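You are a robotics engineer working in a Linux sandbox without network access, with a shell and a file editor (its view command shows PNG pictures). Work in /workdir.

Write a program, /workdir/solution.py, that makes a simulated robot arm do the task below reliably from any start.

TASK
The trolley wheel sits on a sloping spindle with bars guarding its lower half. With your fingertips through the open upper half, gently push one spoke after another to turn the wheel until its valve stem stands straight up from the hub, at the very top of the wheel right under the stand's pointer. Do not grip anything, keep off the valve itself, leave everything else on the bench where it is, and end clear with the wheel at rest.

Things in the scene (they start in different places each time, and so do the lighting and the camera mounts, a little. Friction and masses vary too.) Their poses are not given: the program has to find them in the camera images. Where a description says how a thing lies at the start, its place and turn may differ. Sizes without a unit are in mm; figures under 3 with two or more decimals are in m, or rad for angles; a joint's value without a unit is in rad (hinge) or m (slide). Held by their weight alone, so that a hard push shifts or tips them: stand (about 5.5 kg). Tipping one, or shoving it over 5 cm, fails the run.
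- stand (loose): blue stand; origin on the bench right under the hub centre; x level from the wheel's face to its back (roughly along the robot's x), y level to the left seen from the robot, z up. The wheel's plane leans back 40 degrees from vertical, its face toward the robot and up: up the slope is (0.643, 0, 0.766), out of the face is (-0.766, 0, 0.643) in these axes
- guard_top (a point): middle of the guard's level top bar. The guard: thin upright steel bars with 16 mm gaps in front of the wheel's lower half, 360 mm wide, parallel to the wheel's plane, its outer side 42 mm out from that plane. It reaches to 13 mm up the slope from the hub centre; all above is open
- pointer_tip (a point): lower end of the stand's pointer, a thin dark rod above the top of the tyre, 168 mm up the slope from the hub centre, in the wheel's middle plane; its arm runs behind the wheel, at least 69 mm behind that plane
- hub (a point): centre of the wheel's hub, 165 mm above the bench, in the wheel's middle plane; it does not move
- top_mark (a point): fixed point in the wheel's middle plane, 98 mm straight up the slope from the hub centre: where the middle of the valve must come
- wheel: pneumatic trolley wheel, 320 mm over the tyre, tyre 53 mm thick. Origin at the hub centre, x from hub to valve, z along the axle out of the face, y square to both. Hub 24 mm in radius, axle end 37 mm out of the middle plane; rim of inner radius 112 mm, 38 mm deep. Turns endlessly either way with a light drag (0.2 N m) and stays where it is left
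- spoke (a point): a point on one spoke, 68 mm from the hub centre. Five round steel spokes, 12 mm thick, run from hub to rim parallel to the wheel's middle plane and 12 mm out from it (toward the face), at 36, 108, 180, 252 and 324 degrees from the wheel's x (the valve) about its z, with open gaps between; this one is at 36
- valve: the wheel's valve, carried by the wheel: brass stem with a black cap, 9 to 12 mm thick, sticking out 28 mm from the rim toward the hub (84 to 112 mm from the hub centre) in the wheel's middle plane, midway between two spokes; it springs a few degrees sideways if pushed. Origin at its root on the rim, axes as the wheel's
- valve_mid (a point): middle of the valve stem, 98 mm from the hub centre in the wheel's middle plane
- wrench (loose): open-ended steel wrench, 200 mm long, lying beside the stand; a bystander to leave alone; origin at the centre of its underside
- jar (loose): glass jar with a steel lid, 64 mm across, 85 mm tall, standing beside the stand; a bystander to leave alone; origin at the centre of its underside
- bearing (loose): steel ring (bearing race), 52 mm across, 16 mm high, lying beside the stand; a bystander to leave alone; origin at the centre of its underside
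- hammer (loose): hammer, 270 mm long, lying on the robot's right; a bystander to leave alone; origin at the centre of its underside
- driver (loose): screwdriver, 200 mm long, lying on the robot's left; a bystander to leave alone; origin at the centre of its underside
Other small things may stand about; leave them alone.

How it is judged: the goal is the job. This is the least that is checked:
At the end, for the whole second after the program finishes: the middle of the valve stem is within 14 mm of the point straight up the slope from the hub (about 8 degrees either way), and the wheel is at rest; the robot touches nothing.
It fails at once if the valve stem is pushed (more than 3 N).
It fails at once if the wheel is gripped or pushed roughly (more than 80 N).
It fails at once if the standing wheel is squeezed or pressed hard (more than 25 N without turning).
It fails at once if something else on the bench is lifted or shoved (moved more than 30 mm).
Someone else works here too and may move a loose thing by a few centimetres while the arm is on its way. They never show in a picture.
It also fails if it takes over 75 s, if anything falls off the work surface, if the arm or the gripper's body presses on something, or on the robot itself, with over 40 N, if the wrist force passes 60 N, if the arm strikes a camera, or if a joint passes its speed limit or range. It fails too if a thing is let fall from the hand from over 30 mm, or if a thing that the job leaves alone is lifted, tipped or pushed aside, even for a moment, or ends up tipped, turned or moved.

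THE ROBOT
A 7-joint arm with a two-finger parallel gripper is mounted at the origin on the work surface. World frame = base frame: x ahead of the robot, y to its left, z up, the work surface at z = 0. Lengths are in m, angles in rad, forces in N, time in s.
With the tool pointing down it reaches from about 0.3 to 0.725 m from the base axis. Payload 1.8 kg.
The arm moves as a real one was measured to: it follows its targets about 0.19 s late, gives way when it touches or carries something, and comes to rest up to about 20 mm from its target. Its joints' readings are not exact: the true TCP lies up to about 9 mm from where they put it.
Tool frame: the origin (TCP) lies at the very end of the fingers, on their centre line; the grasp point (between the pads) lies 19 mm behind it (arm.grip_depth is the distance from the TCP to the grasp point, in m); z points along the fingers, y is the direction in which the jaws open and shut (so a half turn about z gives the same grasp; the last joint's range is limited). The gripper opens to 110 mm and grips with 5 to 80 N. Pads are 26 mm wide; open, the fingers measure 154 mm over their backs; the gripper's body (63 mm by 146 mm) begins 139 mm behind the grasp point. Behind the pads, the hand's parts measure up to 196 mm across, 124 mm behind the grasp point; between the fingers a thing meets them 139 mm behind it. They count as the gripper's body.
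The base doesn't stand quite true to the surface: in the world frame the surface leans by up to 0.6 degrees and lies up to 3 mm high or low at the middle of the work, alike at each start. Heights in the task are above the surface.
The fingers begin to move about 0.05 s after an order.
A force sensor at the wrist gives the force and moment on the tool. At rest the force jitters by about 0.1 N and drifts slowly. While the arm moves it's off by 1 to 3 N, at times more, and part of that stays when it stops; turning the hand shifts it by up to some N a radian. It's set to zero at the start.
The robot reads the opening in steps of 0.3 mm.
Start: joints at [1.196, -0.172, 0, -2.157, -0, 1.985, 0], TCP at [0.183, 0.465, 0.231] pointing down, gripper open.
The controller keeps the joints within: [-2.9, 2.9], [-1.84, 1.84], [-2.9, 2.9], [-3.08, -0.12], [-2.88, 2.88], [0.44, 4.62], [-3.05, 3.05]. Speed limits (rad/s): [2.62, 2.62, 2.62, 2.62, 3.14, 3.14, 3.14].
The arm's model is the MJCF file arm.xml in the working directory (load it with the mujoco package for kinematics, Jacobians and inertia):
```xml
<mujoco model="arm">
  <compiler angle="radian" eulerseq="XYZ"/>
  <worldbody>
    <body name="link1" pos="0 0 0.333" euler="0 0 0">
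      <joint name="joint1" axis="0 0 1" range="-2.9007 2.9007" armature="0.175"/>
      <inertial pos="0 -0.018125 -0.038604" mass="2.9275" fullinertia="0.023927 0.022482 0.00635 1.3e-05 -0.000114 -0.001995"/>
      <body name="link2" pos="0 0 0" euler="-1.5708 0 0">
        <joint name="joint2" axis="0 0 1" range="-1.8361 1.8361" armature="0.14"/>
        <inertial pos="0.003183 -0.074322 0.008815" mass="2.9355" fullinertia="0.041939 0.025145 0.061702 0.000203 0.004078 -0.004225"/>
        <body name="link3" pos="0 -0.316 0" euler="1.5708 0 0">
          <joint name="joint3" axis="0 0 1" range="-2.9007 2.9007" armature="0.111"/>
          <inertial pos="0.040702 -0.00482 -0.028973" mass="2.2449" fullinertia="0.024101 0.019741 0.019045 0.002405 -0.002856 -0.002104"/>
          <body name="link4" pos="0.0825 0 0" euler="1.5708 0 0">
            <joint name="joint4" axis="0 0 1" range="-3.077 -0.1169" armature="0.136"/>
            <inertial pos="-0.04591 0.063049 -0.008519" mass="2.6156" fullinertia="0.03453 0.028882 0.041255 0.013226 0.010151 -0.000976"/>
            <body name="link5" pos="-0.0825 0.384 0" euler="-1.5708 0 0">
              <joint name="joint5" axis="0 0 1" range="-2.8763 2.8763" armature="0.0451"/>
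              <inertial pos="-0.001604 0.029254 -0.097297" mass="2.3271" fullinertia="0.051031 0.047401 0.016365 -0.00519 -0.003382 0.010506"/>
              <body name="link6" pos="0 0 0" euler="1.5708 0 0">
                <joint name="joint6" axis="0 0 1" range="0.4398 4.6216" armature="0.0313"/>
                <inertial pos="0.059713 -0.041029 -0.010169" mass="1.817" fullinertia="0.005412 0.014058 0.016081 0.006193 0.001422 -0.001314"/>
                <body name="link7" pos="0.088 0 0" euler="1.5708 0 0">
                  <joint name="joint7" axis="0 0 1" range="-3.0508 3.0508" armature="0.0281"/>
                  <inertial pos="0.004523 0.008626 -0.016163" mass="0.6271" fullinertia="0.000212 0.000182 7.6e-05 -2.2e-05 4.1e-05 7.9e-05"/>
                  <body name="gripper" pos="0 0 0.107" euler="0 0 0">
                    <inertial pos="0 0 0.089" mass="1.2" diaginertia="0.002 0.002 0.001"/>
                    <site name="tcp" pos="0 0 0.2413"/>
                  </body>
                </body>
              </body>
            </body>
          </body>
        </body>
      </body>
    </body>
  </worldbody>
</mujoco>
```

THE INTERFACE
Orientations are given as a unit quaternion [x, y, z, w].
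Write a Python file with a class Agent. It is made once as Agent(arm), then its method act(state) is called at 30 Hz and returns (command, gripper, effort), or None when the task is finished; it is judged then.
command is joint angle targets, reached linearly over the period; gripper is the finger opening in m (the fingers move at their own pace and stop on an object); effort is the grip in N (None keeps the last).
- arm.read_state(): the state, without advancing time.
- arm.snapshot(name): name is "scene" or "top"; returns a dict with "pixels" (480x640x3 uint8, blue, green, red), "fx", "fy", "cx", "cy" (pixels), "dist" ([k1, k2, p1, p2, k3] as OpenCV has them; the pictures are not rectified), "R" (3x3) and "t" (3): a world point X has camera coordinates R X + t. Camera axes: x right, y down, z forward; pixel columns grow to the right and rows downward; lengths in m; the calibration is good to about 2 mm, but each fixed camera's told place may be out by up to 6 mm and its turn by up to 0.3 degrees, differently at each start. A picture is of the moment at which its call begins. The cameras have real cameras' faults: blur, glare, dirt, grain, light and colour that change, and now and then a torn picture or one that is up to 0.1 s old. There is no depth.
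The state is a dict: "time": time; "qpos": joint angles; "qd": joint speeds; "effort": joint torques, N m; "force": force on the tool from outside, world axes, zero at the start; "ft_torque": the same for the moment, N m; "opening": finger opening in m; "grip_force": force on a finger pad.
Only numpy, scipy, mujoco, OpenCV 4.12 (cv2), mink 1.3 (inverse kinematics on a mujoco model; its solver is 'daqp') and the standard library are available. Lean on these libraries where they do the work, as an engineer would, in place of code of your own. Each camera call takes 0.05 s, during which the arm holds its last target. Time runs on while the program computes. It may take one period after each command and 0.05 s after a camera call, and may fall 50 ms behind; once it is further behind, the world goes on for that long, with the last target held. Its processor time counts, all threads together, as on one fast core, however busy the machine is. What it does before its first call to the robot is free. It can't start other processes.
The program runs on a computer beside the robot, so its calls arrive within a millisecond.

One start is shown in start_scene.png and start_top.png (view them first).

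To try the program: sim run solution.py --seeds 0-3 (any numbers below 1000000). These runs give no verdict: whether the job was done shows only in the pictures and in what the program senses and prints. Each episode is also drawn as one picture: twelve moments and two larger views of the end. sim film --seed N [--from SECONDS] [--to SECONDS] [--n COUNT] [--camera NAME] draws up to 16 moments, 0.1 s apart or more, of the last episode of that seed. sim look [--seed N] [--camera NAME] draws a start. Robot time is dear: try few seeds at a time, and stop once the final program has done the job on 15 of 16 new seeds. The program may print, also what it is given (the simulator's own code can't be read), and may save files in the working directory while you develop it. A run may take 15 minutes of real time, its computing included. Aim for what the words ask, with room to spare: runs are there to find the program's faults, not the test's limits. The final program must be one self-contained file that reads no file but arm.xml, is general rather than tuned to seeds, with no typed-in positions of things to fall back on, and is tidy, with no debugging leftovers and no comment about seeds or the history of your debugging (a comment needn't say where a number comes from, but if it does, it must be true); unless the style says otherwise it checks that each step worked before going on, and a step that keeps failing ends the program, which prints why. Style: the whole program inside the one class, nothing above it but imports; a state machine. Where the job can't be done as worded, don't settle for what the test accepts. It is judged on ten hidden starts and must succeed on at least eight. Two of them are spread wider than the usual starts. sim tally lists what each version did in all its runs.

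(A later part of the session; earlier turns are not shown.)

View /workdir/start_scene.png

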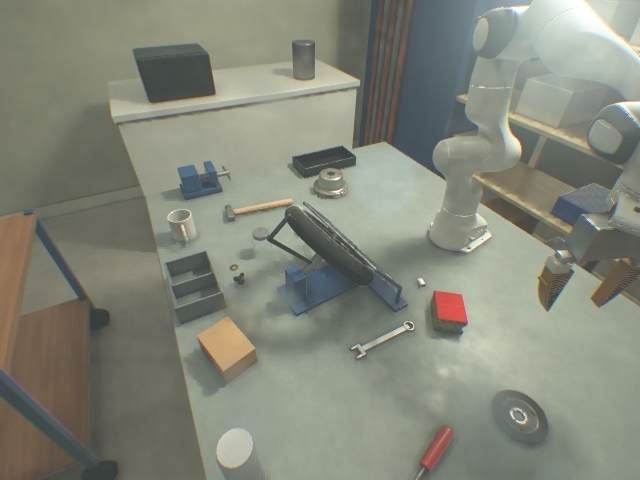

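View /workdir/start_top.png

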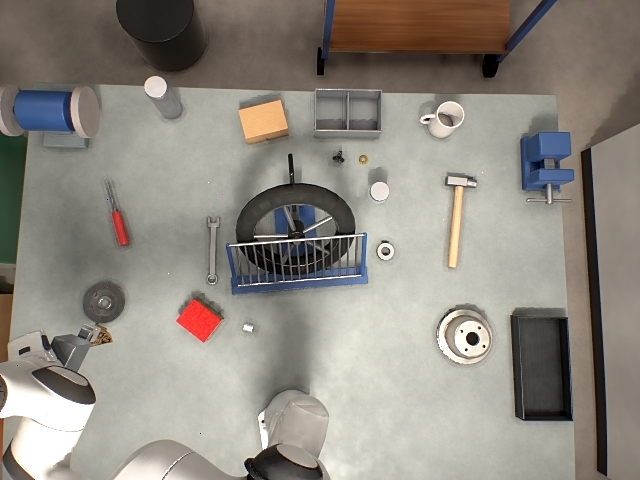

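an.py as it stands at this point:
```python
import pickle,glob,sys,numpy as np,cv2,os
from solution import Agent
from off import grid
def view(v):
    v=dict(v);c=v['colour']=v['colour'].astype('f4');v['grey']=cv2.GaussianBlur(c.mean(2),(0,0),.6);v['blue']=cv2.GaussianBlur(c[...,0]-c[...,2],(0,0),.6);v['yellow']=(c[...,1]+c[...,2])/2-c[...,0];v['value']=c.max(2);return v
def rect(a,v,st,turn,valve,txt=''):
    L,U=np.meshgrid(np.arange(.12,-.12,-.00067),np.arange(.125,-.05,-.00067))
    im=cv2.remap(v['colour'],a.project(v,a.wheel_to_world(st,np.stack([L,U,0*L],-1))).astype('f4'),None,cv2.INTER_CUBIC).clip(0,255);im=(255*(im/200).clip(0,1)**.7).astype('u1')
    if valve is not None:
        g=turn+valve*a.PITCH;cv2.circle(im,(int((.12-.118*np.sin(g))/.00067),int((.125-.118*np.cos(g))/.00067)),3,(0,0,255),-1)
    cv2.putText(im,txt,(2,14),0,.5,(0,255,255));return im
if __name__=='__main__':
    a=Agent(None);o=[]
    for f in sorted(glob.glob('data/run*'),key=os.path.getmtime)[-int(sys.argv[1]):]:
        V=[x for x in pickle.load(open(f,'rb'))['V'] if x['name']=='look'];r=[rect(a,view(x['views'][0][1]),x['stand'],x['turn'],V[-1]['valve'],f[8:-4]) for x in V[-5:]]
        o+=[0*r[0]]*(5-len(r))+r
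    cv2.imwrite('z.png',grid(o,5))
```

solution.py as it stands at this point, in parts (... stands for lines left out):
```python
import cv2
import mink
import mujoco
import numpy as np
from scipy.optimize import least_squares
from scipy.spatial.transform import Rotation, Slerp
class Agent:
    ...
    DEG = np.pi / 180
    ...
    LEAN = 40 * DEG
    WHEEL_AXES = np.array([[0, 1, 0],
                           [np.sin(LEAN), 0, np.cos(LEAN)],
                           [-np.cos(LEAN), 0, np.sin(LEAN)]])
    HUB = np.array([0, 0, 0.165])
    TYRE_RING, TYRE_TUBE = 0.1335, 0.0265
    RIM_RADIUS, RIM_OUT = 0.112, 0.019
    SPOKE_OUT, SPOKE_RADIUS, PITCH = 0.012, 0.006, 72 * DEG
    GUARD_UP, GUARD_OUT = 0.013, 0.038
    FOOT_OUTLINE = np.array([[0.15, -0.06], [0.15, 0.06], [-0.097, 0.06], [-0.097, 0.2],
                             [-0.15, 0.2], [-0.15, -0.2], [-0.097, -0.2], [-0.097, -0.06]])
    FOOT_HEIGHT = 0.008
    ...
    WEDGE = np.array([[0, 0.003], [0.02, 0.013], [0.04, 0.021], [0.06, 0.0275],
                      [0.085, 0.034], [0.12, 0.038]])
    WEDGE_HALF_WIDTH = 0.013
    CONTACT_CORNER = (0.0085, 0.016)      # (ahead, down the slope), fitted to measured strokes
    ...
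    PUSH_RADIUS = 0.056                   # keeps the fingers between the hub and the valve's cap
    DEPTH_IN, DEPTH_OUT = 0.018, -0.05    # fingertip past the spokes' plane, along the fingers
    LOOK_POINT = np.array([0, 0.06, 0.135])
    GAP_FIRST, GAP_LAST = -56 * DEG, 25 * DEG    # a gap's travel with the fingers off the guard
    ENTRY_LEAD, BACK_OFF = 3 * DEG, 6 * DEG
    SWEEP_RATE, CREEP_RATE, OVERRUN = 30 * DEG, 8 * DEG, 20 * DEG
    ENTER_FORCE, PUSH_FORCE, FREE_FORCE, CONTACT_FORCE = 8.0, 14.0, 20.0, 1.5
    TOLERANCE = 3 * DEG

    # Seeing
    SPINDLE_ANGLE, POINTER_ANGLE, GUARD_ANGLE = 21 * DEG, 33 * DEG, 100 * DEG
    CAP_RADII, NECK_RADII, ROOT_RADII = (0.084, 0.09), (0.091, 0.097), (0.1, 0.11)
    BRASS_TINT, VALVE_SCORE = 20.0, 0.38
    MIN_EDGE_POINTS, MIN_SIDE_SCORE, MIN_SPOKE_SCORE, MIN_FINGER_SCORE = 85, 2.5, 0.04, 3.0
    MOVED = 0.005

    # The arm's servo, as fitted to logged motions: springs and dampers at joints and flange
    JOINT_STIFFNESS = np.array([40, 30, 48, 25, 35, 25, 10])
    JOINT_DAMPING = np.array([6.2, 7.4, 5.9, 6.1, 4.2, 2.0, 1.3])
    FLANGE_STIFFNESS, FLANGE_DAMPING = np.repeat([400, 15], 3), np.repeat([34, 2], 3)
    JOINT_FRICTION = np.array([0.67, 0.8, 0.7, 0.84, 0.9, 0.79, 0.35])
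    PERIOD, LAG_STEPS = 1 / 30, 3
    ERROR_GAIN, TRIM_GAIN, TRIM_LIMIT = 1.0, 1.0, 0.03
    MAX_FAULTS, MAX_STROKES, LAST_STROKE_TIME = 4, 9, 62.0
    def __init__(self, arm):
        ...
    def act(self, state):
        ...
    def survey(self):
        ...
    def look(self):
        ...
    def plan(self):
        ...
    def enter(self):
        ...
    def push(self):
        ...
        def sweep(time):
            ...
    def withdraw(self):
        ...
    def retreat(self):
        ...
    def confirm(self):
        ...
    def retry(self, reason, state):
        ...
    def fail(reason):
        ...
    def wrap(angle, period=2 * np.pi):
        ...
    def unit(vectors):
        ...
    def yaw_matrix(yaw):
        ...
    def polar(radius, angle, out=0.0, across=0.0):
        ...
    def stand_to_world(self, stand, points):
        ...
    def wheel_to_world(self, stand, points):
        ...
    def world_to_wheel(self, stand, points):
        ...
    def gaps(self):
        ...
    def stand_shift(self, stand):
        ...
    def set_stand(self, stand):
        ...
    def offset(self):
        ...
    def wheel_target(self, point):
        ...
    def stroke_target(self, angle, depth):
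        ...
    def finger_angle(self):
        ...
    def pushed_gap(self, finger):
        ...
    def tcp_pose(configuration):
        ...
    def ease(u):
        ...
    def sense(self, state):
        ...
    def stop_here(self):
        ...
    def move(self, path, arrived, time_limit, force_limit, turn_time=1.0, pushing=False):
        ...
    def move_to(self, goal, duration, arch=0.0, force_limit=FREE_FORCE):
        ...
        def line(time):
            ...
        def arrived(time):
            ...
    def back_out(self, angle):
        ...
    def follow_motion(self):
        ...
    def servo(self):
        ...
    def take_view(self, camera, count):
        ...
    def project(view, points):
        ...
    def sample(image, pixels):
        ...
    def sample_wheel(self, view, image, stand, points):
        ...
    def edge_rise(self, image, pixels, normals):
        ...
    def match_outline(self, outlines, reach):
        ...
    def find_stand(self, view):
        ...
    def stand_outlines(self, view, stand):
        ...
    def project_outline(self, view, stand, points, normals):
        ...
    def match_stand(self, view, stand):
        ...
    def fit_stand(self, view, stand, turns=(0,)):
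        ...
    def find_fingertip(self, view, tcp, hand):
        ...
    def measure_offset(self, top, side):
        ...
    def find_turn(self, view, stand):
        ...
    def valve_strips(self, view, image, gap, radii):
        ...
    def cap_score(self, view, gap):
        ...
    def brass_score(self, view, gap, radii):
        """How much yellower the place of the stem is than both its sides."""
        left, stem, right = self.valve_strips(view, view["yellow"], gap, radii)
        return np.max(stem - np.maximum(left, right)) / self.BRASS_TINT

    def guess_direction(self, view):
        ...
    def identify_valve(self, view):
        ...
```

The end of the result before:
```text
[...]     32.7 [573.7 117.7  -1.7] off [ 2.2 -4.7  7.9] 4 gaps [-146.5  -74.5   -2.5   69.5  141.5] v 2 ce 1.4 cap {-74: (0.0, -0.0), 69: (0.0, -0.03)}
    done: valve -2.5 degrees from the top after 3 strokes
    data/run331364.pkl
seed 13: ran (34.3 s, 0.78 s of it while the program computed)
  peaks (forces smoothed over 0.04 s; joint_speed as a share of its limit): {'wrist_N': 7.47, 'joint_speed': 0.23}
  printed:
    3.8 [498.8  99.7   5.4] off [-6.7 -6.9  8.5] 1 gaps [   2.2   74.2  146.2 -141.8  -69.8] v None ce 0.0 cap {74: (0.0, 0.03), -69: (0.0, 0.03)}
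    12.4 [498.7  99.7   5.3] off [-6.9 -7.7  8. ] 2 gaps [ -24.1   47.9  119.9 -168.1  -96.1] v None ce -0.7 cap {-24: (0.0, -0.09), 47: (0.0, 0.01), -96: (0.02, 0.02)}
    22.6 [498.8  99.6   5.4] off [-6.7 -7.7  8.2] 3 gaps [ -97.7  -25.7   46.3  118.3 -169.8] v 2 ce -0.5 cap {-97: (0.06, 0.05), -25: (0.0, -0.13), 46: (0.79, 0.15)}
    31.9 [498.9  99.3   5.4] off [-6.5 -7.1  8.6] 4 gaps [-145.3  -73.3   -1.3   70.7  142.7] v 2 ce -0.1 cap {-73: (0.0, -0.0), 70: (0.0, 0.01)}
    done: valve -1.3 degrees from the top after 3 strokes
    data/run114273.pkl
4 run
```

```bash
cd /workdir; python - <<'E'
s=open('solution.py').read()
def rep(a,b):
    global s
    assert a in s,a; s=s.replace(a,b)
rep('return np.max(stem - np.maximum(left, right)) / self.BRASS_TINT','return max(np.max(stem - np.maximum(left, right)), 0.0) / self.BRASS_TINT')
rep('2.5, 0.04, 3.0','2.5, 0.06, 2.4')
open('solution.py','w').write(s)
E
cat solution.py wrap.txt - > inj.py <<'E'

Dev = Agent
class Agent(Dev):
    n=0
    def guess_direction(s,v):
        d=-super().guess_direction(v); s.set_stand(s.stand+[.03,.025,.1]); return d
    def plan(s):
        s.n+=1
        if s.n==1: s.set_stand(s.stand+[.015,-.03,0])
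        return super().plan()
E
sim run inj.py --seeds 14
cat > df.py <<'E'
from an import *
o=[]
for f in sorted(glob.glob('data/run*'),key=os.path.getmtime):
    V=pickle.load(open(f,'rb'))['V'];A,B=[view(x['views'][0][1])['grey'] for x in(V[0],V[-1])];o.append((128+2*(B-A)).clip(0,255).astype('u1')[70:400,80:560])
cv2.imwrite('z2.png',grid(o,4))
E
python df.py
```

View /workdir/z2.png

```bash
cd /workdir; cat solution.py; awk 'length>110' solution.py
```

```text
seed 14: ran (43.71 s, 1.07 s of it while the program computed)
  peaks (forces smoothed over 0.04 s; joint_speed as a share of its limit): {'wrist_N': 10.01, 'joint_speed': 0.27}
  printed:
    the stand has moved by 45 mm
    3.7 [501.7  51.2  30.3] off None 0 gaps [ -24.7   47.3  119.3 -168.7  -96.7] v None ce 0.0 cap {-24: (0.0, 0.0), 47: (0.0, 0.0), -96: (0.0, 0.0)}
    5.6 [501.7  51.1  30.3] off [  2.  -10.5   2.6] 1 gaps [ -24.4   47.6  119.6 -168.5  -96.4] v None ce 0.0 cap {-24: (0.0, 0.0), 47: (0.0, 0.0), -96: (0.0, 0.0)}
    trying again: the stand is not where it was
    the stand has moved by 34 mm
    8.8 [501.7  51.2  30.3] off [  2.  -10.5   2.6] 1 gaps [ -24.4   47.6  119.6 -168.5  -96.4] v None ce 0.0 cap {-24: (0.0, 0.0), 47: (0.0, 0.0), -96: (0.02, 0.0)}
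    10.6 [501.6  51.2  30.4] off [  2.  -10.5   3.6] 2 gaps [ -24.5   47.5  119.5 -168.5  -96.5] v None ce 0.0 cap {-24: (0.0, 0.0), 47: (0.0, 0.0), -96: (0.02, 0.0)}
    21.5 [501.6  51.3  30.3] off [  2.  -10.3   3.2] 3 gaps [-102.7  -30.7   41.3  113.3 -174.8] v None ce 2.7 cap {-30: (0.01, 0.0), 41: (0.13, 0.0)}
    31.9 [501.7  51.3  30.4] off [ 2.6 -9.8  4. ] 4 gaps [-172.1 -100.1  -28.1   43.9  115.9] v 3 ce 4.0 cap {-100: (0.03, 0.0), -28: (0.0, 0.0), 43: (0.37, 0.29)}
    41.3 [501.7  51.2  30.4] off [  2.4 -10.6   3.2] 5 gaps [ 144.5 -143.5  -71.5    0.5   72.5] v 3 ce 3.5 cap {-71: (0.0, 0.0), 72: (0.0, 0.0)}
    done: valve +0.5 degrees from the top after 3 strokes
    data/run425810.pkl
seed 14 drawn, picture: /workdir/pics/film_24_14.png
1 run
```

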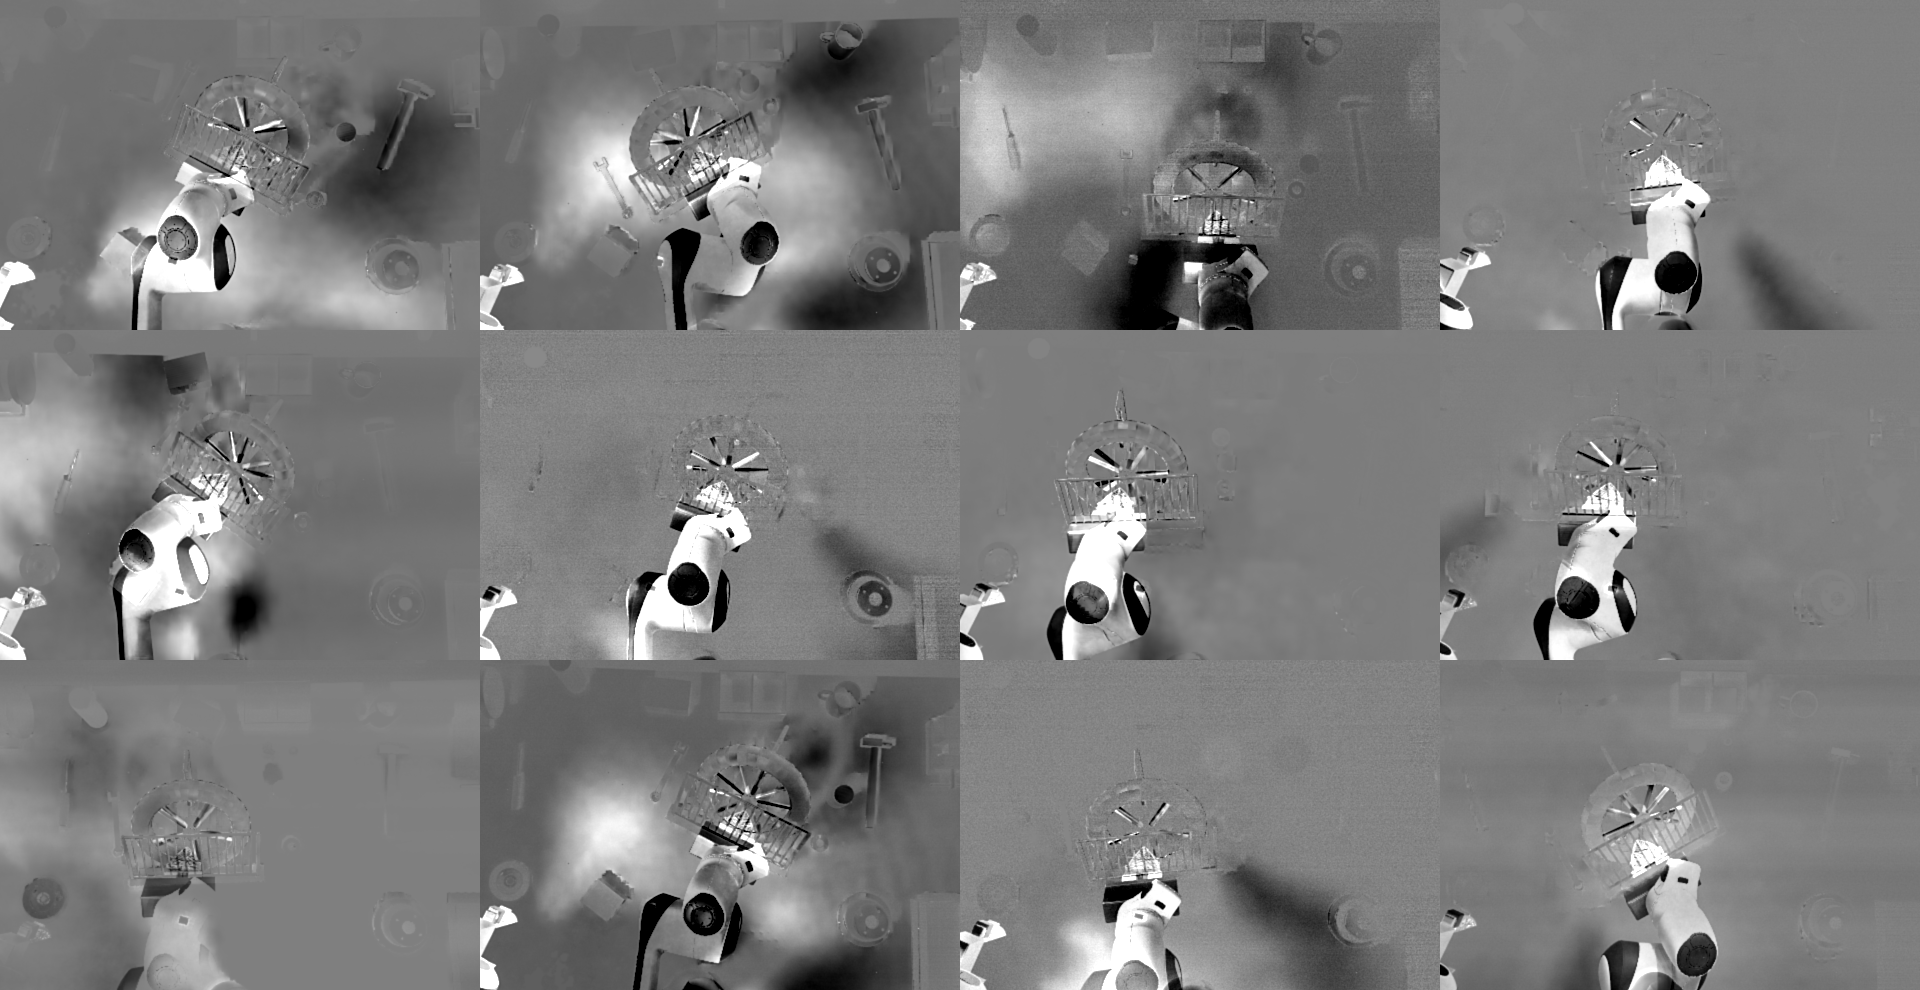

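```text
import cv2
import mink
import mujoco
import numpy as np
from scipy.optimize import least_squares
from scipy.spatial.transform import Rotation, Slerp


class Agent:
    """Turns the wheel, spoke by spoke, with the shut fingertips until its valve is at the top.

    survey -> look -> plan -> enter -> push -> withdraw -> retreat -> look ... -> confirm -> done

    Each state starts a motion or takes pictures and returns the next state, which runs when
    the motion is over. The spokes give the wheel's turn up to a fifth of a circle; which gap
    holds the valve is settled when that gap comes out from behind the guard.

    A stand pose is (x, y, yaw). Wheel coordinates are (left, up the slope, out of the face)
    from the hub centre. Wheel angles run from the top, positive to the left.
    """

    DEG = np.pi / 180

    # Wheel and stand
    LEAN = 40 * DEG
    WHEEL_AXES = np.array([[0, 1, 0],
                           [np.sin(LEAN), 0, np.cos(LEAN)],
                           [-np.cos(LEAN), 0, np.sin(LEAN)]])
    HUB = np.array([0, 0, 0.165])
    TYRE_RING, TYRE_TUBE = 0.1335, 0.0265
    RIM_RADIUS, RIM_OUT = 0.112, 0.019
    SPOKE_OUT, SPOKE_RADIUS, PITCH = 0.012, 0.006, 72 * DEG
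    GUARD_UP, GUARD_OUT = 0.013, 0.038
    FOOT_OUTLINE = np.array([[0.15, -0.06], [0.15, 0.06], [-0.097, 0.06], [-0.097, 0.2],
                             [-0.15, 0.2], [-0.15, -0.2], [-0.097, -0.2], [-0.097, -0.06]])
    FOOT_HEIGHT = 0.008

    # The shut fingers form a wedge: (distance behind the tip, half thickness)
    WEDGE = np.array([[0, 0.003], [0.02, 0.013], [0.04, 0.021], [0.06, 0.0275],
                      [0.085, 0.034], [0.12, 0.038]])
    WEDGE_HALF_WIDTH = 0.013
    CONTACT_CORNER = (0.0085, 0.016)      # (ahead, down the slope), fitted to measured strokes

    # Strokes
    PUSH_RADIUS = 0.056                   # keeps the fingers between the hub and the valve's cap
    DEPTH_IN, DEPTH_OUT = 0.018, -0.05    # fingertip past the spokes' plane, along the fingers
    LOOK_POINT = np.array([0, 0.06, 0.135])
    GAP_FIRST, GAP_LAST = -56 * DEG, 25 * DEG    # a gap's travel with the fingers off the guard
    ENTRY_LEAD, BACK_OFF = 3 * DEG, 6 * DEG
    SWEEP_RATE, CREEP_RATE, OVERRUN = 30 * DEG, 8 * DEG, 20 * DEG
    ENTER_FORCE, PUSH_FORCE, FREE_FORCE, CONTACT_FORCE = 8.0, 14.0, 20.0, 1.5
    TOLERANCE = 3 * DEG

    # Seeing
    SPINDLE_ANGLE, POINTER_ANGLE, GUARD_ANGLE = 21 * DEG, 33 * DEG, 100 * DEG
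    CAP_RADII, NECK_RADII, ROOT_RADII = (0.084, 0.09), (0.091, 0.097), (0.1, 0.11)
    BRASS_TINT, VALVE_SCORE = 20.0, 0.38
    MIN_EDGE_POINTS, MIN_SIDE_SCORE, MIN_SPOKE_SCORE, MIN_FINGER_SCORE = 85, 2.5, 0.06, 2.4
    MOVED = 0.005

    # The arm's servo, as fitted to logged motions: springs and dampers at joints and flange
    JOINT_STIFFNESS = np.array([40, 30, 48, 25, 35, 25, 10])
    JOINT_DAMPING = np.array([6.2, 7.4, 5.9, 6.1, 4.2, 2.0, 1.3])
    FLANGE_STIFFNESS, FLANGE_DAMPING = np.repeat([400, 15], 3), np.repeat([34, 2], 3)
    JOINT_FRICTION = np.array([0.67, 0.8, 0.7, 0.84, 0.9, 0.79, 0.35])
    PERIOD, LAG_STEPS = 1 / 30, 3
    ERROR_GAIN, TRIM_GAIN, TRIM_LIMIT = 1.0, 1.0, 0.03

    MAX_FAULTS, MAX_STROKES, LAST_STROKE_TIME = 4, 9, 62.0

    def __init__(self, arm):
        self.arm = arm
        model = mujoco.MjModel.from_xml_path("arm.xml")
        self.joint_range = model.jnt_range + [0.03, -0.03]
        self.reference = mink.Configuration(model)
        self.measured = mink.Configuration(model)
        self.tcp_task = mink.FrameTask("tcp", "site", position_cost=1.0, orientation_cost=0.5)
        self.roll_task = mink.PostureTask(model, cost=[0, 0, 0.01, 0, 0.01, 0, 0])
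        self.roll_task.set_target(np.zeros(model.nq))
        self.limits = [mink.ConfigurationLimit(model, min_distance_from_limits=0.05)]

        self.state = self.survey
        self.sensed = None
        self.motion = None
        self.blocked = False
        self.history = []              # recent reference joint angles
        self.trim = np.zeros(model.nq)
        self.command = None
        self.forces = []               # wrist forces during the present motion
        self.force_zero = np.zeros(3)

        self.stand = None              # pose as the top camera sees it
        self.hand = None               # tool orientation for this stand pose
        self.offsets = []              # TCP by the joints minus TCP by the cameras
        self.turn = None               # angle of one particular gap, followed through all strokes
        self.valve = None              # number of gaps from that one to the valve's
        self.evidence = np.zeros(5)    # for the valve being in each gap
        self.direction = 1
        self.stroke = None
        self.contact_error = 0.0       # how much further a spoke goes than the wedge model says
        self.strokes = 0
        self.faults = 0

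    def act(self, state):
        self.sense(state)
        if self.command is None:
            self.stop_here()
        if self.motion is None:
            self.state = self.state()
            if self.state is None:
                return None
            self.sense(self.arm.read_state())
        if self.motion is not None:
            self.follow_motion()
        return self.command, 0.0, 10.0

    # ---------------------------------------------------------------- states

    def survey(self):
        """Find the stand from the start pose and bring the hand in front of the wheel."""
        top = self.take_view("top", 8)
        stand = self.find_stand(top)
        turn = None if stand is None else self.find_turn(top, stand)
        if turn is None:
            return self.retry("the wheel cannot be seen", self.survey)
        self.turn = turn
        self.set_stand(stand)
        self.direction = self.guess_direction(top)
        self.move_to(self.wheel_target(self.LOOK_POINT), 3.0, arch=0.1)
        return self.look

    def look(self):
        """Measure stand, fingertip and wheel afresh, and check the stroke just made."""
        if self.blocked:
            return self.fail("the arm met something on its way")
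        top, side = self.take_view("top", 6), self.take_view("scene", 4)
        stand = self.find_stand(top)
        turn = None if stand is None else self.find_turn(top, stand)
        if turn is None:
            return self.retry("the wheel cannot be seen", self.retreat)
        shift = self.stand_shift(stand)
        self.set_stand(stand)
        if shift > 2 * self.MOVED:
            print(f"the stand has moved by {1000 * shift:.0f} mm")
            return self.retreat

        offset = self.measure_offset(top, side)
        if offset is not None:
            self.offsets.append(offset)
        elif not self.offsets:
            return self.retry("the fingertips cannot be located", self.retreat)

        stroke, self.stroke = self.stroke, None
        expected = self.turn + (self.direction * stroke["advance"] if stroke else 0.0)
        surplus = self.wrap(turn - expected, self.PITCH)
        self.turn = expected + surplus
        if abs(surplus) > 12 * self.DEG:
            self.evidence[:] = 0
            self.identify_valve(top)
            return self.retry("the wheel did not turn as expected", self.plan)
        if stroke and stroke["advance"] > 0:
            self.contact_error += 0.5 * self.direction * surplus
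        self.identify_valve(top)
        return self.plan

    def plan(self):
        """Choose the gap and the length of the next stroke, and hover over that gap."""
        remaining = np.inf
        if self.valve is not None:
            angle = self.gaps()[self.valve]
            if abs(angle) < self.TOLERANCE:
                return self.confirm
            self.direction, remaining = (-1 if angle > 0 else 1), abs(angle)
        if self.strokes >= self.MAX_STROKES or self.sensed["time"] > self.LAST_STROKE_TIME:
            return self.fail("the valve was not found" if self.valve is None else
                             f"the valve is still {remaining / self.DEG:.0f} degrees off the top")

        # Within a stroke, angles count in the direction of turning.
        gaps = self.direction * self.gaps()
        gap = gaps[gaps >= self.GAP_FIRST].min()
        goal = min(gap + remaining, self.GAP_LAST)
        fingers = np.linspace(-50, 50, 101) * self.DEG
        end = np.interp(goal - self.contact_error, self.pushed_gap(fingers), fingers)
        self.stroke = {"gap": gap, "start": gap + self.ENTRY_LEAD, "end": end, "advance": 0.0}
        self.move_to(self.stroke_target(self.stroke["start"], self.DEPTH_OUT), 1.0)
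        return self.enter

    def enter(self):
        """Slide the fingertips into the gap, if the stand is still where it was."""
        if self.blocked:
            return self.retry("the hand met something in front of the wheel", self.retreat)
        stand = self.fit_stand(self.take_view("top", 3), self.stand)
        if stand is None or self.stand_shift(stand) > self.MOVED:
            return self.retry("the stand is not where it was", self.retreat)
        self.strokes += 1
        self.force_zero = np.array(self.arm.read_state()["force"])
        self.move_to(self.stroke_target(self.stroke["start"], self.DEPTH_IN), 1.3,
                     force_limit=self.ENTER_FORCE)
        return self.push

    def push(self):
        """Sweep round the hub, driving the spoke ahead."""
        if self.blocked:
            self.back_out(self.stroke["start"])
            return self.retry("the fingers met something in the gap", self.retreat)
        start, end = self.stroke["start"], self.stroke["end"]
        # The fingers trail their reference under load, so it creeps on until they have arrived.
        duration = 0.4 + max(end - start, 0.0) / self.SWEEP_RATE
        swing = max(end - start - self.CREEP_RATE * duration, 0.0)

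        def sweep(time):
            angle = start + swing * self.ease(time / duration) + self.CREEP_RATE * time
            return self.stroke_target(angle, self.DEPTH_IN)

        self.move(sweep, lambda time: self.finger_angle() >= end,
                  duration + self.OVERRUN / self.CREEP_RATE, self.PUSH_FORCE, pushing=True)
        return self.withdraw

    def withdraw(self):
        """Work out how far the spoke was driven, and leave the gap."""
        reached = self.finger_angle()
        advance = self.pushed_gap(reached) + self.contact_error - self.stroke["gap"]
        force = np.percentile(np.linalg.norm(self.forces, axis=1), 65)
        blocked = self.blocked
        self.back_out(reached)
        # A whole pitch looks the same as no turn at all, so the spoke must have been felt.
        if advance > 0.75 * self.PITCH and force < self.CONTACT_FORCE:
            return self.retry("the fingers did not feel the spoke", self.retreat)
        self.stroke["advance"] = max(advance, 0.0)
        if blocked:
            return self.retry("the wheel resisted the push", self.retreat)
        return self.retreat

    def retreat(self):
        """Go back to where the top camera sees the whole open half; each fault shifts the spot."""
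        aside = np.array([0.035 * np.sin(2 * self.faults), 0, 0])
        self.move_to(self.wheel_target(self.LOOK_POINT + aside), 1.0)
        return self.look

    def confirm(self):
        """With the hand clear, check that the wheel has stayed where the last look found it."""
        top = self.take_view("top", 8)
        stand = self.fit_stand(top, self.stand)
        turn = None if stand is None else self.find_turn(top, stand)
        if turn is None or abs(self.wrap(turn - self.turn, self.PITCH)) > 2 * self.DEG:
            return self.retry("the wheel is not at rest", self.look)
        print(f"done: valve {self.gaps()[self.valve] / self.DEG:+.1f} degrees from the top "
              f"after {self.strokes} strokes")
        return None

    def retry(self, reason, state):
        self.faults += 1
        if self.faults > self.MAX_FAULTS:
            # A withdrawal already under way is finished before the program ends.
            return lambda: self.fail(reason)
        print(f"trying again: {reason}")
        return state

    @staticmethod
    def fail(reason):
        print(f"giving up: {reason}")
        return None

    # ---------------------------------------------------------------- geometry

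    @staticmethod
    def wrap(angle, period=2 * np.pi):
        return (angle + period / 2) % period - period / 2

    @staticmethod
    def unit(vectors):
        return vectors / np.linalg.norm(vectors, axis=-1, keepdims=True)

    @staticmethod
    def yaw_matrix(yaw):
        c, s = np.cos(yaw), np.sin(yaw)
        return np.array([[c, -s, 0], [s, c, 0], [0, 0, 1]])

    @staticmethod
    def polar(radius, angle, out=0.0, across=0.0):
        """Wheel coordinates of points at a radius and angle, set off square to that radius."""
        s, c = np.sin(angle), np.cos(angle)
        return np.stack(np.broadcast_arrays(radius * s + across * c, radius * c - across * s, out), -1)

    def stand_to_world(self, stand, points):
        return points @ self.yaw_matrix(stand[2]).T + [stand[0], stand[1], 0]

    def wheel_to_world(self, stand, points):
        return self.stand_to_world(stand, points @ self.WHEEL_AXES + self.HUB)

    def world_to_wheel(self, stand, points):
        local = (points - [stand[0], stand[1], 0]) @ self.yaw_matrix(stand[2])
        return (local - self.HUB) @ self.WHEEL_AXES.T

    def gaps(self):
        return self.wrap(self.turn + self.PITCH * np.arange(5))

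    def stand_shift(self, stand):
        """How far the wheel's working area lies from where it was last seen."""
        change = stand - self.stand
        return np.hypot(*change[:2]) + self.PUSH_RADIUS * abs(change[2])

    def set_stand(self, stand):
        """Aim the fingers steeper than the axle, to lean them off the guard and unfold the arm."""
        self.stand = stand
        tilt = np.interp(np.hypot(*stand[:2]), [0.40, 0.50], [24, 32]) * self.DEG
        along, jaws = np.array([np.sin(tilt), 0, -np.cos(tilt)]), np.array([0, -1, 0])
        self.hand = self.yaw_matrix(stand[2]) @ np.column_stack([np.cross(jaws, along), jaws, along])

    def offset(self):
        return np.median(self.offsets[-3:], axis=0) if self.offsets else np.zeros(3)

    def wheel_target(self, point):
        return self.wheel_to_world(self.stand, point) + self.offset()

    def stroke_target(self, angle, depth):
        crossing = self.polar(self.PUSH_RADIUS, self.direction * angle, self.SPOKE_OUT)
        return self.wheel_target(crossing) + depth * self.hand[:, 2]

    def finger_angle(self):
        crossing = self.tcp_pose(self.measured)[0] - self.offset() - self.DEPTH_IN * self.hand[:, 2]
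        left, up, _ = self.world_to_wheel(self.stand, crossing)
        return self.direction * np.arctan2(left, up)

    def pushed_gap(self, finger):
        """Angle of the gap whose leading spoke rests against the fingers at the given angle."""
        left = self.PUSH_RADIUS * np.sin(finger) + self.CONTACT_CORNER[0]
< truncated lines 328-405 >
...nce = self.reference.q
        speed = (reference - self.history[-1]) / self.PERIOD
        self.history = self.history[1:] + [reference]
        jacobian = self.reference.get_frame_jacobian("gripper", "body")
        stiffness = np.diag(self.JOINT_STIFFNESS) + jacobian.T * self.FLANGE_STIFFNESS @ jacobian
        damping = np.diag(self.JOINT_DAMPING) + jacobian.T * self.FLANGE_DAMPING @ jacobian
        torque = damping @ speed + self.JOINT_FRICTION * np.tanh(speed / 0.02)
        error = self.history[0] - self.measured.q
        if not self.motion["pushing"]:    # the trim is for the arm's own weight, not the spoke's drag
            self.trim = np.clip(self.trim + self.TRIM_GAIN * self.PERIOD * error,
                                -self.TRIM_LIMIT, self.TRIM_LIMIT)
        lead = np.linalg.solve(stiffness, torque)
        self.command = np.clip(reference + lead + self.ERROR_GAIN * error + self.trim, *self.joint_range.T)

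    # ---------------------------------------------------------------- pictures

    def take_view(self, camera, count):
        """Merge several pictures, leaving out each pixel's extremes (grain, torn frames)."""
        shots = [self.arm.snapshot(camera) for _ in range(count)]
        frames = np.array([shot["pixels"] for shot in shots])
        total = frames.sum(0, dtype=np.float32) - frames.max(0) - frames.min(0)
        colour = total / (count - 2)
        colour *= 128 / np.median(colour[120:360:4, 160:480:4], axis=(0, 1))
        view = dict(shots[0], colour=colour, eye=-shots[0]["R"].T @ shots[0]["t"])
        view["grey"] = cv2.GaussianBlur(cv2.transform(colour, np.full((1, 3), 1 / 3)), (0, 0), 0.6)
        view["blue"] = cv2.GaussianBlur(colour[..., 0] - colour[..., 2], (0, 0), 0.6)
        view["yellow"] = (colour[..., 1] + colour[..., 2]) / 2 - colour[..., 0]
        view["value"] = np.maximum(np.maximum(colour[..., 0], colour[..., 1]), colour[..., 2])
        return view

    @staticmethod
    def project(view, points):
        camera = points @ view["R"].T + view["t"]
        plane = camera[..., :2] / camera[..., 2:]
        r2 = np.sum(plane ** 2, axis=-1, keepdims=True)
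        k1, k2, _, _, k3 = view["dist"]
        plane = plane * (1 + r2 * (k1 + r2 * (k2 + r2 * k3)))
        return plane * [view["fx"], view["fy"]] + [view["cx"], view["cy"]]

    @staticmethod
    def sample(image, pixels):
        grid = pixels.reshape(-1, pixels.shape[-2], 2).astype(np.float32)
        values = cv2.remap(image, grid, None, cv2.INTER_LINEAR, borderMode=cv2.BORDER_REPLICATE)
        return values.reshape(pixels.shape[:-1] + image.shape[2:])

    def sample_wheel(self, view, image, stand, points):
        return self.sample(image, self.project(view, self.wheel_to_world(stand, points)))

    def edge_rise(self, image, pixels, normals):
        return self.sample(image, pixels + normals) - self.sample(image, pixels - normals)

    def match_outline(self, outlines, reach):
        """Pixel shift that lays (image, pixels, normals) outlines on rising edges, and its score."""
        best = np.zeros(2)
        for span in (np.arange(-reach, reach + 1), np.linspace(-1.2, 1.2, 17)):
            shifts = best + np.stack(np.meshgrid(span, span), -1).reshape(-1, 1, 2)
            rise = np.hstack([self.edge_rise(image, pixels + shifts, normals)
                              for image, pixels, normals in outlines])
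            scores = np.mean(np.sign(rise) * np.sqrt(np.abs(rise)), axis=1)
            best = shifts[scores.argmax(), 0]
        return best, scores.max()

    def find_stand(self, view):
        """Search the arm's reach for the tyre, a dark ring on a lighter bench, then fit the pose."""
        shade = cv2.GaussianBlur(np.log(view["grey"] + 10), (0, 0), 1.4)
        angles = np.arange(0, 360, 15) * self.DEG
        places = np.stack(np.meshgrid(np.arange(0.3, 0.8, 0.0125), np.arange(-0.35, 0.35, 0.0125), 0.0),
                          -1).reshape(-1, 1, 3)
        best_score, best = -np.inf, None
        for yaw in np.arange(-60, 61, 8) * self.DEG:
            tyre, bench = (self.sample(shade, self.project(
                view, places + self.wheel_to_world([0, 0, yaw], self.polar(radius, angles))))
                for radius in (self.TYRE_RING, self.TYRE_RING + 2 * self.TYRE_TUBE))
            scores = np.clip(bench - tyre, -0.5, 0.7).mean(1)
            if scores.max() > best_score:
                best_score, best = scores.max(), np.append(places[scores.argmax(), 0, :2], yaw)
        return self.fit_stand(view, best, turns=range(-20, 21, 4))

    def stand_outlines(self, view, stand):
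        """The tyre's and the blue foot's outlines as (image, points, outward normals), stand axes."""
        eye = self.world_to_wheel(stand, view["eye"])
        angles = np.arange(0, 360, 0.5) * self.DEG
        ring = self.polar(self.TYRE_RING, angles)
        normals = self.unit(np.cross(self.polar(0.0, angles, across=1.0), ring - eye))
        normals *= np.sign(np.sum(normals * ring, axis=1, keepdims=True))
        tyre = (ring + self.TYRE_TUBE * normals) @ self.WHEEL_AXES + self.HUB
        length = np.cumsum(np.linalg.norm(np.diff(self.project(view, self.stand_to_world(stand, tyre)),
                                                  axis=0), axis=1))
        evenly = np.searchsorted(length, np.linspace(0, length[-1], 120, endpoint=False))

        eye = eye @ self.WHEEL_AXES + self.HUB
        foot, foot_normals = [], []
        for a, b in zip(self.FOOT_OUTLINE, np.roll(self.FOOT_OUTLINE, -1, axis=0)):
            normal = self.unit(np.array([b[1] - a[1], a[0] - b[0], 0]))
            height = 0.0 if normal[:2] @ (eye[:2] - a) > 0 else self.FOOT_HEIGHT
            for point in np.linspace(a, b, int(np.linalg.norm(b - a) / 0.01))[1:-1]:
                foot.append([*point, height])
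                foot_normals.append(normal)
        foot, foot_normals = np.array(foot), np.array(foot_normals)
        sight_to_ring = np.cross(self.unit(foot - eye)[:, None], ring[::6] @ self.WHEEL_AXES + self.HUB - eye)
        in_sight = np.linalg.norm(sight_to_ring, axis=-1).min(1) > 1.2 * self.TYRE_TUBE
        return [(view["grey"], tyre[evenly], normals[evenly] @ self.WHEEL_AXES),
                (-view["blue"], foot[in_sight], foot_normals[in_sight])]

    def project_outline(self, view, stand, points, normals):
        pixels = self.project(view, self.stand_to_world(stand, points))
        ahead = self.project(view, self.stand_to_world(stand, points + 0.001 * normals))
        return pixels, self.unit(ahead - pixels)

    def match_stand(self, view, stand):
        return self.match_outline([(image, *self.project_outline(view, stand, points, normals))
                                   for image, points, normals in self.stand_outlines(view, stand)], 10)

    def fit_stand(self, view, stand, turns=(0,)):
        """Fit the stand's outlines to the edges in one camera's view; None if they do not match."""
        guesses = [stand + [0, 0, turn * self.DEG] for turn in turns]
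        (shift, _), stand = max(((self.match_stand(view, guess), guess) for guess in guesses),
                                key=lambda trial: trial[0][1])
        for reach in (5, 3, 2):
            steps = np.arange(-reach, reach + 0.01, 0.1)
            matches = []
            for image, points, normals in self.stand_outlines(view, stand):
                pixels, normals = self.project_outline(view, stand, points, normals)
                line = (pixels + shift)[:, None] + steps[:, None] * normals[:, None]
                rise = self.edge_rise(image, line, 0.75 * normals[:, None])
                peak = rise.argmax(1)
                found = (rise.max(1) > 6) & (peak > 0) & (peak < len(steps) - 1)
                matches.append((points[found], line[np.arange(len(peak)), peak][found], normals[found]))
            points, edges, normals = map(np.vstack, zip(*matches))
            if len(points) < 30:
                return None
            fit = least_squares(
                lambda pose: np.sum((self.project(view, self.stand_to_world(pose, points)) - edges) * normals, 1),
                stand, loss="cauchy", f_scale=0.6, x_scale=[0.01, 0.01, 0.05])
            stand, shift = fit.x, 0.0
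        return stand if np.sum(np.abs(fit.fun) < 1) > self.MIN_EDGE_POINTS else None

    def find_fingertip(self, view, tcp, hand):
        """Pixel of the TCP, from the outline of the orange wedge; None if it is not seen."""
        corners = np.array([[x * self.WEDGE_HALF_WIDTH, y * half, -back]
                            for back, half in self.WEDGE for x in (-1, 1) for y in (-1, 1)])
        projected = self.project(view, corners @ hand.T + tcp)
        hull = cv2.convexHull(projected.astype(np.float32), returnPoints=False).ravel()
        pixels, normals = [], []
        for i, j in zip(hull, np.roll(hull, -1)):
            if corners[i, 2] == corners[j, 2] == corners[:, 2].min():
                continue
            side = projected[j] - projected[i]
            for u in np.arange(0.25, np.linalg.norm(side), 0.5):
                pixels.append(projected[i] + u * self.unit(side))
                normals.append(self.unit(np.array([side[1], -side[0]])))
        pixels, normals = np.array(pixels), np.array(normals)
        shift, score = self.match_outline([(view["blue"], pixels, normals)], 12)
        return self.project(view, tcp) + shift if score > self.MIN_FINGER_SCORE else None

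    def measure_offset(self, top, side):
        """Triangulate the fingertip against the stand as each camera sees it.

        The cameras' mounting errors cancel, leaving what must be added to a point on the wheel
        for the joints to put the fingertip there.
        """
        self.sense(self.arm.read_state())
        tcp, hand = self.tcp_pose(self.measured)
        top_tip, side_tip = (self.find_fingertip(view, tcp, hand) for view in (top, side))
        side_shift, score = self.match_stand(side, self.stand)
        if top_tip is None or side_tip is None or score < self.MIN_SIDE_SCORE:
            return None
        fit = least_squares(lambda point: np.concatenate([self.project(top, point) - top_tip,
                                                          self.project(side, point) + side_shift - side_tip]), tcp)
        offset = tcp - fit.x
        return offset if np.linalg.norm(fit.fun) < 2 and np.linalg.norm(offset) < 0.03 else None

    def find_turn(self, view, stand):
        """Angle of a gap, modulo the pitch, from the spokes above the guard; None if unclear."""
        angles = np.arange(-108, 108, 0.5) * self.DEG
        radii = np.linspace(0.036, 0.096, 25)
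        eye = self.world_to_wheel(stand, view["eye"])
        slant = eye[:2] / eye[2]
        # Seen aslant, a round spoke covers a wider band of its plane.
        half = self.SPOKE_RADIUS * np.hypot(1, self.polar(0.0, angles, across=1.0)[:, :2] @ slant)
        across = np.array([-2, -1.5, -1.25, -0.75, 0.75, 1.25, 1.5, 2]) * half[:, None]
        points = self.polar(radii[:, None], angles[:, None, None], self.SPOKE_OUT, across[:, None])
        colour = np.log(self.sample_wheel(view, view["colour"], stand, points) + 20)

        # In each of five lengths, a spoke shows as two edges with calm ground on either side.
        colour = colour.reshape(len(angles), 5, 5, 4, 2, 3).mean(2)
        steps = np.linalg.norm(colour[..., 1, :] - colour[..., 0, :], axis=-1)
        contrast = np.sqrt(steps[..., 1] * steps[..., 2]) - 0.35 * (steps[..., 0] + steps[..., 3])
        past_guard = points[..., 1] > self.GUARD_UP - (self.GUARD_OUT - self.SPOKE_OUT) * slant[1]
        past_rim = np.linalg.norm(points[..., :2] + (self.RIM_OUT - self.SPOKE_OUT) * slant,
                                  axis=-1) < self.RIM_RADIUS - 0.004
        visible = (past_guard & past_rim).reshape(len(angles), 5, -1).all(2)
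        scores = (contrast * visible).reshape(3, -1, 5).sum((0, 2)) / visible.reshape(3, -1, 5).sum((0, 2))

        best = angles[scores.argmax()]
        apart = self.wrap(angles[:len(scores)] - best, self.PITCH)
        far = np.abs(apart) > 12 * self.DEG
        if scores.max() < max(self.MIN_SPOKE_SCORE, 1.4 * scores[far].max()):
            return None
        spoke = best + np.average(apart, weights=np.maximum(scores - 0.75 * scores.max(), 0) * ~far)
        return self.wrap(spoke + self.PITCH / 2, self.PITCH)

    def valve_strips(self, view, image, gap, radii):
        """Mean values left of, on and right of a valve in this gap, for a few nearby angles."""
        angles = gap + np.linspace(-4, 4, 5)[:, None, None] * self.DEG
        across = np.array([14, 12, 10, 2.5, 0, -2.5, -10, -12, -14]) * 0.001
        points = self.polar(np.linspace(*radii, 4)[:, None], angles, 0.0, across)
        return self.sample_wheel(view, image, self.stand, points).reshape(5, 4, 3, 3).mean((1, 3)).T

    def cap_score(self, view, gap):
        """How much darker the place of the black cap is than both its sides."""
        left, cap, right = self.valve_strips(view, view["value"], gap, self.CAP_RADII)
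        return max(np.max(1 - cap / np.maximum(np.minimum(left, right), 1)), 0.0)

    def brass_score(self, view, gap, radii):
        """How much yellower the place of the stem is than both its sides."""
        left, stem, right = self.valve_strips(view, view["yellow"], gap, radii)
        return max(np.max(stem - np.maximum(left, right)), 0.0) / self.BRASS_TINT

    def guess_direction(self, view):
        """Shorter way up for the gap behind the guard that looks most like the valve's."""
        hidden = [gap for gap in self.gaps() if abs(gap) > self.GUARD_ANGLE]
        likeliest = max(hidden, key=lambda gap: self.cap_score(view, gap)
                        + self.brass_score(view, gap, self.ROOT_RADII))
        return -1 if likeliest > 0 else 1

    def identify_valve(self, view):
        """Add up, gap by gap, the signs of the valve in the gaps that stand in the open."""
        for index, gap in enumerate(self.gaps()):
            if not self.SPINDLE_ANGLE < abs(gap) < self.GUARD_ANGLE:
                continue
            score = self.brass_score(view, gap, self.NECK_RADII) - self.VALVE_SCORE
            if abs(gap) > self.POINTER_ANGLE:
                self.evidence[index] += score + self.cap_score(view, gap)
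            else:    # the pointer's dark arm could pass for the cap here
                self.evidence[index] += max(score, 0.0)
        self.valve = int(self.evidence.argmax()) if self.evidence.max() > 0 else None
        off, out = (self.stroke_target(angle - self.BACK_OFF, depth) for depth in (self.DEPTH_IN, self.DEPTH_OUT))
        self.move(lambda time: start + (off - start) * self.ease(time / 0.4) + (out - off) * self.ease(time - 0.2),
                lambda pose: np.sum((self.project(view, self.stand_to_world(pose, points)) - edges) * normals, 1),
                                                          self.project(side, point) + side_shift - side_tip]), tcp)
```

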